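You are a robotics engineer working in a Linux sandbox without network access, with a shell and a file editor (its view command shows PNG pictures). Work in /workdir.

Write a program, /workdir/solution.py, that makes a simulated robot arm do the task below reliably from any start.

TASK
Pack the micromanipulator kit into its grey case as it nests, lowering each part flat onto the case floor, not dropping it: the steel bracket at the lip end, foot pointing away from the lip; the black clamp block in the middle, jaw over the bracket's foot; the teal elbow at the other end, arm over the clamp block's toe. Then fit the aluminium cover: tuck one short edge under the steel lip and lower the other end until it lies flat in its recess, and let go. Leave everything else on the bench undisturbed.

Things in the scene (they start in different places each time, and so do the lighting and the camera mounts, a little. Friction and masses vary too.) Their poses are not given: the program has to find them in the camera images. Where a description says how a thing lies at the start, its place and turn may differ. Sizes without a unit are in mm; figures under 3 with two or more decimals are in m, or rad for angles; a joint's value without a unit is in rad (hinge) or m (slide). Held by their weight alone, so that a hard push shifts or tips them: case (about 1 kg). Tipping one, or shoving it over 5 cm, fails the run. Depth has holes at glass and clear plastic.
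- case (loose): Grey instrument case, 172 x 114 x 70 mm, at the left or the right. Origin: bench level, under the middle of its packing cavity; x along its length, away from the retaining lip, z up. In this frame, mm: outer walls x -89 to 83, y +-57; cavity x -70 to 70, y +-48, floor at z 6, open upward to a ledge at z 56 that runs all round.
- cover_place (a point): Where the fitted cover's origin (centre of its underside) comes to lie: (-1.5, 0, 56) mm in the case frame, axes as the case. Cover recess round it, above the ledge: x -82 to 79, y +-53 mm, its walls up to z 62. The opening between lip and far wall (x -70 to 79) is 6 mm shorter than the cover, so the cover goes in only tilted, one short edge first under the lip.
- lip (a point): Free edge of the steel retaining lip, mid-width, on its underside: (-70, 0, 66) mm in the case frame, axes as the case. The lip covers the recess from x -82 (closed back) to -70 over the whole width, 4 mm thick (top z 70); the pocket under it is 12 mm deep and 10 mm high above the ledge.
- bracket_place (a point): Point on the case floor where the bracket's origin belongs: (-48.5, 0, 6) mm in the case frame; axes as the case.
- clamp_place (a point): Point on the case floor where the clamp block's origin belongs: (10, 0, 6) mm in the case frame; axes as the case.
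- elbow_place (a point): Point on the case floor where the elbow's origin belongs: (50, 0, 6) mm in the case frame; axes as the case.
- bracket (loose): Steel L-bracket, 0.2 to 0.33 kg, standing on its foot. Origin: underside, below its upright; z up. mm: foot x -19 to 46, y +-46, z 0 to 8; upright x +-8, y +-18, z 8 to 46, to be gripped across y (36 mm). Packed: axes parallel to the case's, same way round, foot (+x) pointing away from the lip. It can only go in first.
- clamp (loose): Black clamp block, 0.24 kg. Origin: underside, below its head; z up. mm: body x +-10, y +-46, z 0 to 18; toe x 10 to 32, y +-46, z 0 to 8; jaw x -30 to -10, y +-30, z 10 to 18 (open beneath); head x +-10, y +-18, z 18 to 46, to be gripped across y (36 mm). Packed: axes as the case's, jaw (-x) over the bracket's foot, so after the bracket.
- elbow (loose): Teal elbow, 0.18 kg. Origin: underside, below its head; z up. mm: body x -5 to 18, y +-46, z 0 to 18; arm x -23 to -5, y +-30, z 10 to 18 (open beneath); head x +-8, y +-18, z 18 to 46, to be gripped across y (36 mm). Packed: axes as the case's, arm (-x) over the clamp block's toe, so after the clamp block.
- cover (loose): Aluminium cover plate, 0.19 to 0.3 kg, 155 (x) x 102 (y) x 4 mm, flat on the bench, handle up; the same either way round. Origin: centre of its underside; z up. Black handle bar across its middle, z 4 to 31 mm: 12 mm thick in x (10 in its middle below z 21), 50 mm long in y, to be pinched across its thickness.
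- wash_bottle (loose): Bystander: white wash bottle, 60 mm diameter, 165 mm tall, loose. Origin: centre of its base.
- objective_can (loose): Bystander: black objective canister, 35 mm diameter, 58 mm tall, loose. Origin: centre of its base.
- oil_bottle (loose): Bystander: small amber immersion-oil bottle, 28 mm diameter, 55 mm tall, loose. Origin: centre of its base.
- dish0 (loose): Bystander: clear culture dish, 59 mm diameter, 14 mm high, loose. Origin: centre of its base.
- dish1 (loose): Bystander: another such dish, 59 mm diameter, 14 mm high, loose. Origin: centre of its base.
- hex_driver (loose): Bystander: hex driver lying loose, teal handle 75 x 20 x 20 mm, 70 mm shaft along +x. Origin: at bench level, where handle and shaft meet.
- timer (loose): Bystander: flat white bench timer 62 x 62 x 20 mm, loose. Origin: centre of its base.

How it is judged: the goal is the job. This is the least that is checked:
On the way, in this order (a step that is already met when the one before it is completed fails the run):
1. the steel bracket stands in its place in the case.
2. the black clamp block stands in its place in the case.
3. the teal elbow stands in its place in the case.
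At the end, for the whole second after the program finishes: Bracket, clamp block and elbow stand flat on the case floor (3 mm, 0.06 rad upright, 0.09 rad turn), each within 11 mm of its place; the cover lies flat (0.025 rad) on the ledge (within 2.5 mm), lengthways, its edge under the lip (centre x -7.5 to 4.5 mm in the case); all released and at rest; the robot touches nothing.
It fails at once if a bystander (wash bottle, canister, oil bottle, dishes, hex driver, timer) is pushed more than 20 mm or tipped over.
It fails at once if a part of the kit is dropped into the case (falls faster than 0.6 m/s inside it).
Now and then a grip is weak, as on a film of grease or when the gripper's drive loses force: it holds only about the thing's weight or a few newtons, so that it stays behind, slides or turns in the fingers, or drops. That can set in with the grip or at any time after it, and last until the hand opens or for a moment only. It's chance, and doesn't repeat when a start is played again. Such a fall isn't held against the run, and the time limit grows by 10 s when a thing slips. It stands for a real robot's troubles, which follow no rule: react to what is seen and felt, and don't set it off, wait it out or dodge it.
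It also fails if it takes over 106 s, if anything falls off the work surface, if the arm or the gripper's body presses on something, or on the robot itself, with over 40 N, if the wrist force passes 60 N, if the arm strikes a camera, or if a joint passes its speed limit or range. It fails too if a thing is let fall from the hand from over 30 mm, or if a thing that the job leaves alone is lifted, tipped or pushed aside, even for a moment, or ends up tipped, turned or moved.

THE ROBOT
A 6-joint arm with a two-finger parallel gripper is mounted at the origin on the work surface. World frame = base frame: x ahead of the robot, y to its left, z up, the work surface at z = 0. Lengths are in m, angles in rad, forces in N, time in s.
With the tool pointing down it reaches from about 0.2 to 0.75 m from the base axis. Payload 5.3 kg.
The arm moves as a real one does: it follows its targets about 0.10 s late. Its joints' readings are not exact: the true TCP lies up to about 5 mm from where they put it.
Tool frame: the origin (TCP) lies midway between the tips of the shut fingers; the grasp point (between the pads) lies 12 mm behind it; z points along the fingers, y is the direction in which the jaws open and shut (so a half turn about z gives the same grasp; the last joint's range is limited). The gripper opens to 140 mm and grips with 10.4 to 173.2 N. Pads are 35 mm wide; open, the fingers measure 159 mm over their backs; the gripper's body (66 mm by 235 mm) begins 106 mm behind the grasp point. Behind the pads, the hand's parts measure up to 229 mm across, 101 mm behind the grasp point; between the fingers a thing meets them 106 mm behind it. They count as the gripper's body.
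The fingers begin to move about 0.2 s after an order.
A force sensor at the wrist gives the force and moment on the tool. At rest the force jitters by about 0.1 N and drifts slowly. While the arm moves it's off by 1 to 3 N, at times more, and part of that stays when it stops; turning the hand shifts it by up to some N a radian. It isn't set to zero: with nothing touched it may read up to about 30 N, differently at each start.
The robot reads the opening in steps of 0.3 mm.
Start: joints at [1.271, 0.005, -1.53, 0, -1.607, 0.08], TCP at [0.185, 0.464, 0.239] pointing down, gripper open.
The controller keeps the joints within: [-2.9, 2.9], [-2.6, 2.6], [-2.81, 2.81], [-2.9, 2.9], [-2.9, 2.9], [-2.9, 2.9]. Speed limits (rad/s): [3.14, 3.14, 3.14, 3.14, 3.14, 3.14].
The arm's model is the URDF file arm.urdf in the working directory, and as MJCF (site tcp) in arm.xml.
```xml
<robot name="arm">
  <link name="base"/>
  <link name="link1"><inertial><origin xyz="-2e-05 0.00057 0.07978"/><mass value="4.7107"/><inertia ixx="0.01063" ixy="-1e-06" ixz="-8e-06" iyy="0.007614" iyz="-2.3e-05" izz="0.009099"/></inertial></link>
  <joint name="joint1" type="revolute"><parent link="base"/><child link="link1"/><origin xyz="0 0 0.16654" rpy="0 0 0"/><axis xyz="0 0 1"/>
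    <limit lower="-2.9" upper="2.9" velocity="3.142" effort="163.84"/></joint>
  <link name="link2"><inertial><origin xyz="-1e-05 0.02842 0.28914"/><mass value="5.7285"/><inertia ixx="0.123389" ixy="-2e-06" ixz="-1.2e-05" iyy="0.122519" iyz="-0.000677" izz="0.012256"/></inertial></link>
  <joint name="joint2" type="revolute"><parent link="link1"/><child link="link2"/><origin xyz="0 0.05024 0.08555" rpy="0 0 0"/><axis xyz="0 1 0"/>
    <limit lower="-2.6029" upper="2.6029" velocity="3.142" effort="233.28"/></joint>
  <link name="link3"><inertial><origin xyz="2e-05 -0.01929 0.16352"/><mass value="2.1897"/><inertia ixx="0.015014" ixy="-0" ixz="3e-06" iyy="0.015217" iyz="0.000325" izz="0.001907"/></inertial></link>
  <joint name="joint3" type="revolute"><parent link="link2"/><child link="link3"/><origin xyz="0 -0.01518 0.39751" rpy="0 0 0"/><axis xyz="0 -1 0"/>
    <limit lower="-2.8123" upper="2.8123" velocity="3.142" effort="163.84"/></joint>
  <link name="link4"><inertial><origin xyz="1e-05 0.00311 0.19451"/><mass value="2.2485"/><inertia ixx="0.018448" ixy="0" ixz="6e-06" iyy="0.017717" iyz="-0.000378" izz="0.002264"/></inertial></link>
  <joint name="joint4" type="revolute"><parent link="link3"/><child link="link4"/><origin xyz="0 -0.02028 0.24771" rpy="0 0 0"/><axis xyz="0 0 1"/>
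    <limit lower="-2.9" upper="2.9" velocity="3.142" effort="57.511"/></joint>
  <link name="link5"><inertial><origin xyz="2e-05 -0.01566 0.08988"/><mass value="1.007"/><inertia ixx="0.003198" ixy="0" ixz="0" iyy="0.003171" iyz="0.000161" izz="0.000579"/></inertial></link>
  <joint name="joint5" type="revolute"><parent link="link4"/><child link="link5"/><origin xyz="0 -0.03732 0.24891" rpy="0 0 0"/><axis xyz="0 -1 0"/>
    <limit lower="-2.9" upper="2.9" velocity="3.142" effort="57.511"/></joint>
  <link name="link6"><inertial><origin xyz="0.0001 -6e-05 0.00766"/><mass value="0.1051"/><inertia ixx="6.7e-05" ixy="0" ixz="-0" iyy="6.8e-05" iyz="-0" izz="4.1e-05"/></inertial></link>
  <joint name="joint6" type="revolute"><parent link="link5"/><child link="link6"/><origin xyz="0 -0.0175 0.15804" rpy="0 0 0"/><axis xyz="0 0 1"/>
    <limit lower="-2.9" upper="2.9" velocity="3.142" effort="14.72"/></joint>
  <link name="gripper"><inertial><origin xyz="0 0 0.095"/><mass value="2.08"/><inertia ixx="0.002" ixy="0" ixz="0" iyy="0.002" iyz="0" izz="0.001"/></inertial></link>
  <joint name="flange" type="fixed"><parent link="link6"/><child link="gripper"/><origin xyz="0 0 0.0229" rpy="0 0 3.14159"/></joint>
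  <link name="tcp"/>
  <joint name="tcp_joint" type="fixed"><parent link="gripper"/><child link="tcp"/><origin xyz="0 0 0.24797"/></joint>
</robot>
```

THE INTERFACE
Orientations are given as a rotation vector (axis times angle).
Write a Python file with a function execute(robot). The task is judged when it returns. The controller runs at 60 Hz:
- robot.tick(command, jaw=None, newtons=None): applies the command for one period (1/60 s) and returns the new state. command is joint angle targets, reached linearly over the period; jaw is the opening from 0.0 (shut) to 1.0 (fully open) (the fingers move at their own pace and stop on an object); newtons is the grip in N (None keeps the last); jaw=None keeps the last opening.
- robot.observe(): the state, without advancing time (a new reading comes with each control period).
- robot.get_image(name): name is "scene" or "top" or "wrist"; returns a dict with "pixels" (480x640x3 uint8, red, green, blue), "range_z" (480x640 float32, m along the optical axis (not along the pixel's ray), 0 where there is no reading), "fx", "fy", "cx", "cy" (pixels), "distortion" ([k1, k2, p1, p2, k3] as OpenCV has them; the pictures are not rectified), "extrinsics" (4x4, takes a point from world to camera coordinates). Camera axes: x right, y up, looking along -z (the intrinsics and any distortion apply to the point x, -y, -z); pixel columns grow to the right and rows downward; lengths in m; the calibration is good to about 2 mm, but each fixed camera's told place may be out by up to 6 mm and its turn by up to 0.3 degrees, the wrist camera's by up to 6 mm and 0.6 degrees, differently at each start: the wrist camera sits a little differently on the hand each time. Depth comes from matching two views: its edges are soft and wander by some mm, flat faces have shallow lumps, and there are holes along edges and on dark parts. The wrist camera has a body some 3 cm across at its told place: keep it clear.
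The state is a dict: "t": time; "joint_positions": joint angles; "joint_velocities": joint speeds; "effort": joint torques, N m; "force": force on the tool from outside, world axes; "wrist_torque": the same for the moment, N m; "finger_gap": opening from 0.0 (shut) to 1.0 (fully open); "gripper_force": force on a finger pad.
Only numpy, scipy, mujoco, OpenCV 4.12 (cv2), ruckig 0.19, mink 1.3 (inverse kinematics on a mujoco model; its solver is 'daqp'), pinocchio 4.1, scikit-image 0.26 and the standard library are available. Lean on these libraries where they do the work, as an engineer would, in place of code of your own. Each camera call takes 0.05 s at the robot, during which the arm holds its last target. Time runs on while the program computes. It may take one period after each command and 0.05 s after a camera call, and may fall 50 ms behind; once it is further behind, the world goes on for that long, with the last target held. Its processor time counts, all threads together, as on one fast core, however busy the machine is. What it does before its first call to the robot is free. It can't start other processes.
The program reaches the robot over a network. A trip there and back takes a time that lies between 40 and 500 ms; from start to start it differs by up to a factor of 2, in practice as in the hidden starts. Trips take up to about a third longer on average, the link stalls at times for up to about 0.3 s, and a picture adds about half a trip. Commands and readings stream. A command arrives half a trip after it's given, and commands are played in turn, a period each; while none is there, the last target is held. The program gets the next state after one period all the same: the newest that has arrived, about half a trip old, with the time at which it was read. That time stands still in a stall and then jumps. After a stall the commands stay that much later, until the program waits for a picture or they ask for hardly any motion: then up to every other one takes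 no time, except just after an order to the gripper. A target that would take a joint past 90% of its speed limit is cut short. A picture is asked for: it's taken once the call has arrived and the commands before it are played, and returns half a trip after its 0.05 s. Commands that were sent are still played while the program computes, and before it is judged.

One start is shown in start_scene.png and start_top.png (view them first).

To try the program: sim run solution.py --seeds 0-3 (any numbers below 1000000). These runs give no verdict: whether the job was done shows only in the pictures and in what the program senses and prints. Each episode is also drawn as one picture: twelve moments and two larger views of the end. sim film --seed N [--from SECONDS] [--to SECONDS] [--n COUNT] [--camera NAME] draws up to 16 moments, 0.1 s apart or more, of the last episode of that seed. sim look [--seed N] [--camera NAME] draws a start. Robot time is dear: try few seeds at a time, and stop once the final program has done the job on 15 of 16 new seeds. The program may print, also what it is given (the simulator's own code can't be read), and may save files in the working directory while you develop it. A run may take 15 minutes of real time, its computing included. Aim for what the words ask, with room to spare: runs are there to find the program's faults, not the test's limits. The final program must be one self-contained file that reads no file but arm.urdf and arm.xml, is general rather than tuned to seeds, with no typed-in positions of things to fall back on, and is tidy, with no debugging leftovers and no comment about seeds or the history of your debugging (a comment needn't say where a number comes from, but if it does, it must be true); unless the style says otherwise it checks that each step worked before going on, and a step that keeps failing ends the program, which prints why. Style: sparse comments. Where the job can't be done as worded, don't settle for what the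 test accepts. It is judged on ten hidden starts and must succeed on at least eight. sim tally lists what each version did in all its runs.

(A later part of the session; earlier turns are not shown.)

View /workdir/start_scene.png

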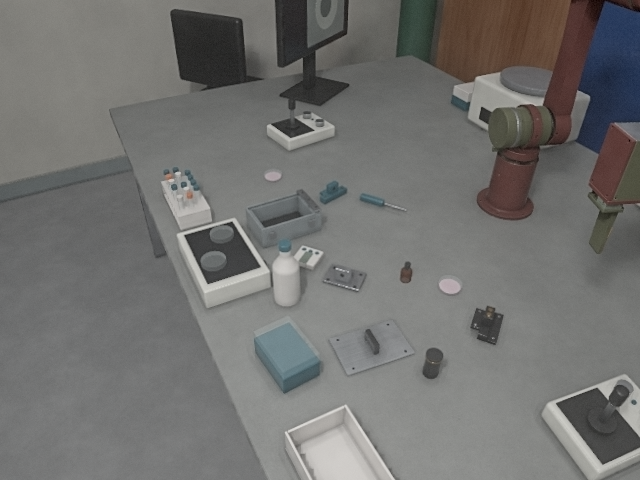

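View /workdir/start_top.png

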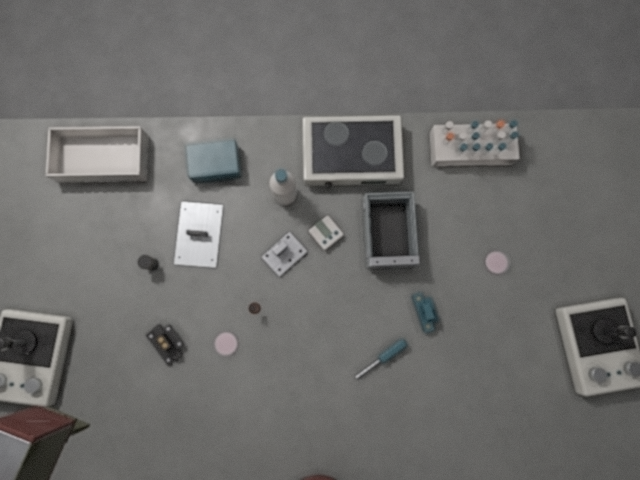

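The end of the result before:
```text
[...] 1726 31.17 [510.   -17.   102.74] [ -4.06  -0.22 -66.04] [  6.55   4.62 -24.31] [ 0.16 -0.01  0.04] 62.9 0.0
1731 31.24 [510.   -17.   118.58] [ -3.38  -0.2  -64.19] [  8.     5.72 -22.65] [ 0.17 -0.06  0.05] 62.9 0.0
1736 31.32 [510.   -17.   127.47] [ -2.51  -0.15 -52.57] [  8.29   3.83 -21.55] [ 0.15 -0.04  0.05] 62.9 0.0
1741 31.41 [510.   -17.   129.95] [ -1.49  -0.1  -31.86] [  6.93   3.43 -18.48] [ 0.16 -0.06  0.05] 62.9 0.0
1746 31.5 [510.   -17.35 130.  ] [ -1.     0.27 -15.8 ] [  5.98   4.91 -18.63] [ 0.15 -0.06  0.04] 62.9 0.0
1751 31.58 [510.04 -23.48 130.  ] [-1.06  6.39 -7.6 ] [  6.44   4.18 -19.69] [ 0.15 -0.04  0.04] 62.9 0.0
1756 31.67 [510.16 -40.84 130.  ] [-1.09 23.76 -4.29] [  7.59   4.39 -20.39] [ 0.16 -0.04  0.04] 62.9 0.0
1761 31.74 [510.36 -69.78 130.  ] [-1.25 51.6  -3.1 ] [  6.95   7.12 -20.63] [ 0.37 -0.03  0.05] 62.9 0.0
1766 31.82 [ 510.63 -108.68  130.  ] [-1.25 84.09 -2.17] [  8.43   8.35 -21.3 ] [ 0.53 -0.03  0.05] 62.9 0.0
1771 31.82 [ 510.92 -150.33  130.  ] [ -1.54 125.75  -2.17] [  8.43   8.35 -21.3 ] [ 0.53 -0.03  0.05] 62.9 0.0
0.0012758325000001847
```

```bash
cd /workdir; cat > dev/v4.py <<'E'
from util import *
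np.set_printoptions(precision=0,suppress=True,linewidth=220)
log,ims=pickle.load(open('data/c2.pkl','rb'))
D={t:im for t,im,s,k in ims}
def pr(t,r,c0,c1,T=False):
    im=D[t]; z=im['range_z']*1000; g=im['pixels'].mean(2)
    if T: z,g=z.T,g.T
    print(t,r,c0); print(z[r:r+4,c0:c1]); print(g[r:r+2,c0:c1])
pr('bracket_case',100,248,285); pr('bracket_case',100,435,490); pr('bracket_case',350,28,72,True);pr('bracket_case',330,195,215,True); pr('bracket_hover',230,278,296); pr('cover_hover',260,230,248)
im=D['bracket_case']; P,ok=cloud(im)
a=cv2.resize(im['pixels'][20:380,230:510,::-1],None,fx=3,fy=3,interpolation=0); z=im['range_z']
g=np.hypot(*np.gradient(z)); b=cv2.resize((np.clip(g[20:380,230:510]/.012,0,1)**.5*255).astype(np.uint8),None,fx=3,fy=3,interpolation=0)
cv2.imwrite('m.png',np.hstack([a,np.dstack([b]*3)]))
E
python dev/v4.py
```

View /workdir/m.png

```text
bracket_case 100 248
[[304. 305. 301. 289. 272. 256. 249. 245. 243. 244. 245. 244. 245. 244. 244. 246. 248. 250. 251. 251. 251. 251. 249. 251. 250. 252. 257. 262. 270. 277. 284. 291. 295. 298. 297. 298. 298.]
 [304. 303. 304. 291. 273. 256. 247. 244. 243. 244. 244. 245. 246. 244. 245. 246. 248. 250. 249. 251. 251. 249. 251. 250. 250. 253. 257. 263. 269. 277. 285. 290. 295. 299. 298. 299. 298.]
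 [304. 305. 303. 293. 274. 258. 249. 245. 246. 243. 245. 244. 245. 244. 245. 247. 248. 249. 250. 251. 251. 250. 251. 250. 251. 253. 258. 264. 272. 278. 284. 292. 296. 297. 299. 299. 298.]
 [305. 304. 303. 292. 273. 257. 248. 243. 245. 245. 246. 246. 245. 245. 246. 246. 247. 248. 250.   0. 251. 250. 251. 251. 251. 254. 259. 266. 272. 279. 287. 293. 296. 297. 297. 298. 299.]]
[[159. 157. 155. 151. 136. 136. 156. 164. 161. 162. 165. 167. 162. 142. 101.  75.  80.  75.  79.  82.  97. 125. 140. 140. 113.  78.  51.  54.  50.  48.  49.  50.  43.  40.  35.  45.  31.]
 [159. 161. 158. 151. 135. 134. 155. 166. 166. 166. 163. 163. 161. 142. 102.  81.  78.  77.  77.  88.  94. 122. 140. 141. 118.  86.  57.  56.  53.  53.  51.  51.  39.  42.  27.  33.  25.]]
bracket_case 100 435
[[299. 297. 296. 292. 291. 290. 285. 285. 283. 280. 277. 274. 274. 270. 269. 266. 264. 263. 260. 259. 257. 255. 253. 252. 251. 251. 250. 250. 251. 251. 251. 250. 252. 249. 248. 249. 246. 245. 244. 245. 243. 245. 245.
  253. 273. 294. 303. 304. 304. 305. 304. 305. 305. 305. 305.]
 [297. 298. 296. 293. 291. 289. 287. 285. 282. 279. 278. 274. 273. 270. 269. 267. 265. 263. 262. 258. 257. 255. 254. 252. 251. 252. 250. 250. 251. 250. 250. 251. 251. 249. 249. 248. 246. 245. 244. 245. 245. 244. 246.
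  251. 272. 293. 303. 304. 304. 305. 307. 304. 304. 305. 304.]
 [298. 297. 296. 294. 291. 289. 288. 283. 282. 280. 278. 275. 272. 270. 268. 267. 265. 263. 262. 259. 257. 255. 254. 252. 252. 251. 251. 251. 251. 251. 250. 252. 251. 249. 250. 248. 246. 245. 245. 245. 245. 244. 245.
  251.   0. 292. 302. 304. 305. 306. 305. 305. 306. 306. 304.]
 [297. 297. 295. 292. 291. 289. 286. 285. 282. 279. 276. 274. 272. 269. 268. 265. 265. 263. 260. 259. 256. 256. 254. 253. 252. 251. 251. 252. 251. 251. 253. 251. 252. 251. 250. 248. 247. 246. 243. 245. 245. 244. 245.
  252.   0. 292. 303. 305. 306. 305. 304. 305. 307. 306. 305.]]
[[ 24.  53.  48.  40.  41.  41.  48.  49.  51.  62.  58.  67.  65.  63.  64.  67.  68.  70.  69.  70.  69.  68.  74.  93. 114. 115. 111. 106.  99.  92.  89.  89.  81.  78.  71.  80.  99. 126. 128. 128. 128. 131. 130.
  121. 107. 101.  97.  99. 100.  96.  99. 104.  98. 102.  98.]
 [ 18.  44.  48.  40.  41.  40.  41.  50.  51.  63.  64.  65.  64.  68.  65.  66.  71.  72.  70.  69.  70.  72.  77.  98. 112. 117. 113. 104.  99.  96.  94.  89.  80.  78.  75.  78. 104. 127. 132. 130. 128. 133. 129.
  122. 105.  96.  95. 100.  99.  99. 103. 102. 103. 102.  97.]]
bracket_case 350 28
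[[292. 292. 292. 293. 293. 290.   0. 268. 246. 237. 236. 237. 236. 237. 236. 236. 238. 240. 242. 243. 243. 243. 243. 243. 244. 244. 244. 243. 243. 243. 245. 244. 244. 245. 246. 253. 264. 277. 285. 291. 292. 293. 292.
  294.]
 [290. 292. 293. 293. 293. 291. 283. 265. 245. 238. 235. 237. 236. 235. 236. 238. 238. 239. 242. 242. 243. 242. 243. 243. 243. 244. 244. 244. 245. 244. 244. 246. 244. 244. 247. 253. 266. 276. 286. 291. 292. 293. 292.
  294.]
 [292. 292. 292. 292. 293. 290. 282. 262. 246. 238. 236. 237. 236. 237. 237. 236. 238. 241. 243. 243. 243. 244. 244. 242. 243. 243. 244. 244. 243. 245. 244. 245. 245. 245. 246. 253. 264. 277. 286. 291. 293. 292. 294.
  293.]
 [292. 293. 292. 292. 292. 290. 282.   0. 244. 239. 236. 237. 237. 238. 235. 239. 238. 241. 242. 243. 244. 243. 242. 243. 243. 245. 243. 242. 243. 245. 245. 245. 244. 245. 247. 254. 265. 276. 288. 290. 293. 293. 294.
  292.]]
[[ 96.  96.  95.  89.  92.  90.  96. 105. 116. 116. 120. 115. 119. 119. 113.  93.  84.  81.  83.  81.  85.  78.  84.  92.  90.  98. 100. 104. 108. 103. 105. 109. 113. 113. 113. 101.  89.  88.  88. 100.  82.  56.  56.
   56.]
 [ 96.  95.  94.  93.  91.  91.  94. 108. 114. 117. 120. 120. 119. 125. 112.  91.  82.  83.  81.  82.  82.  87.  86.  88.  92.  93. 102. 107. 103. 109. 107. 108. 115. 117. 113. 101.  84.  90.  90. 102.  89.  54.  52.
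   54.]]
bracket_case 330 195
[[314. 316. 316. 317. 316. 311. 294. 263.   0. 235. 233. 232. 232. 232. 232. 233. 233. 232. 233. 232.]
 [314. 316. 316. 315. 315. 313. 294. 264. 242. 236. 232. 232. 232. 232. 233. 232. 233. 232. 232. 233.]
 [315. 316. 316. 315. 315. 314. 297. 266. 244. 237. 235. 232. 233. 233. 233. 232. 232. 232. 231. 233.]
 [315. 315. 314. 316. 316. 313. 299. 270. 246. 238. 233. 233. 232. 231. 231. 232. 232. 233. 233. 233.]]
[[ 77.  73.  77.  81.  76.  78.  73.  69.  63.  70.  89. 131. 174. 196. 201. 201. 195. 189. 182. 193.]
 [ 78.  76.  78.  77.  74.  79.  71.  62.  59.  61.  83. 130. 173. 192. 201. 200. 197. 186. 182. 195.]]
bracket_hover 230 278
[[300. 301. 299. 301. 299. 301. 300. 298. 294. 292. 291.   0. 292. 292. 292.   0. 291.   0.]
 [301. 300. 301. 301. 300. 302. 299. 298. 294. 293. 292. 292. 291. 292. 292. 293. 291. 291.]
 [301. 301. 300. 300. 300. 301. 300. 297. 296. 292. 293. 291. 292. 292. 293. 292. 292. 292.]
 [302. 302. 302. 301. 299. 301. 301. 298. 295. 294. 294. 292. 292. 292. 292. 292. 293. 292.]]
[[132. 124. 120. 118. 120. 117.  95.  85.  94. 139. 173. 177. 173. 172. 174. 172. 173. 171.]
 [130. 125. 121. 120. 122. 113.  95.  84.  96. 137. 170. 177. 173. 173. 174. 173. 175. 174.]]
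cover_hover 260 230
[[306. 306. 308. 309. 306. 307. 305. 304. 303. 303. 302. 302. 302. 303. 302. 302. 304. 303.]
 [307. 307. 305. 306. 307. 307. 306. 303. 303. 303. 303. 303. 304. 302. 303. 303. 304. 302.]
 [307. 308. 306. 307. 307. 308. 307. 305. 304. 303. 303. 303. 303. 303. 302. 303. 302. 302.]
 [307. 308. 307. 307. 308. 307. 307. 304. 304. 304. 303. 303. 304. 303. 302. 302. 303. 303.]]
[[120. 117. 112. 113. 113. 110. 138. 192. 211. 212. 210. 209. 207. 207. 209. 207. 208. 207.]
 [120. 117. 111. 112. 113. 108. 140. 194. 210. 211. 211. 210. 210. 208. 211. 207. 207. 209.]]
```

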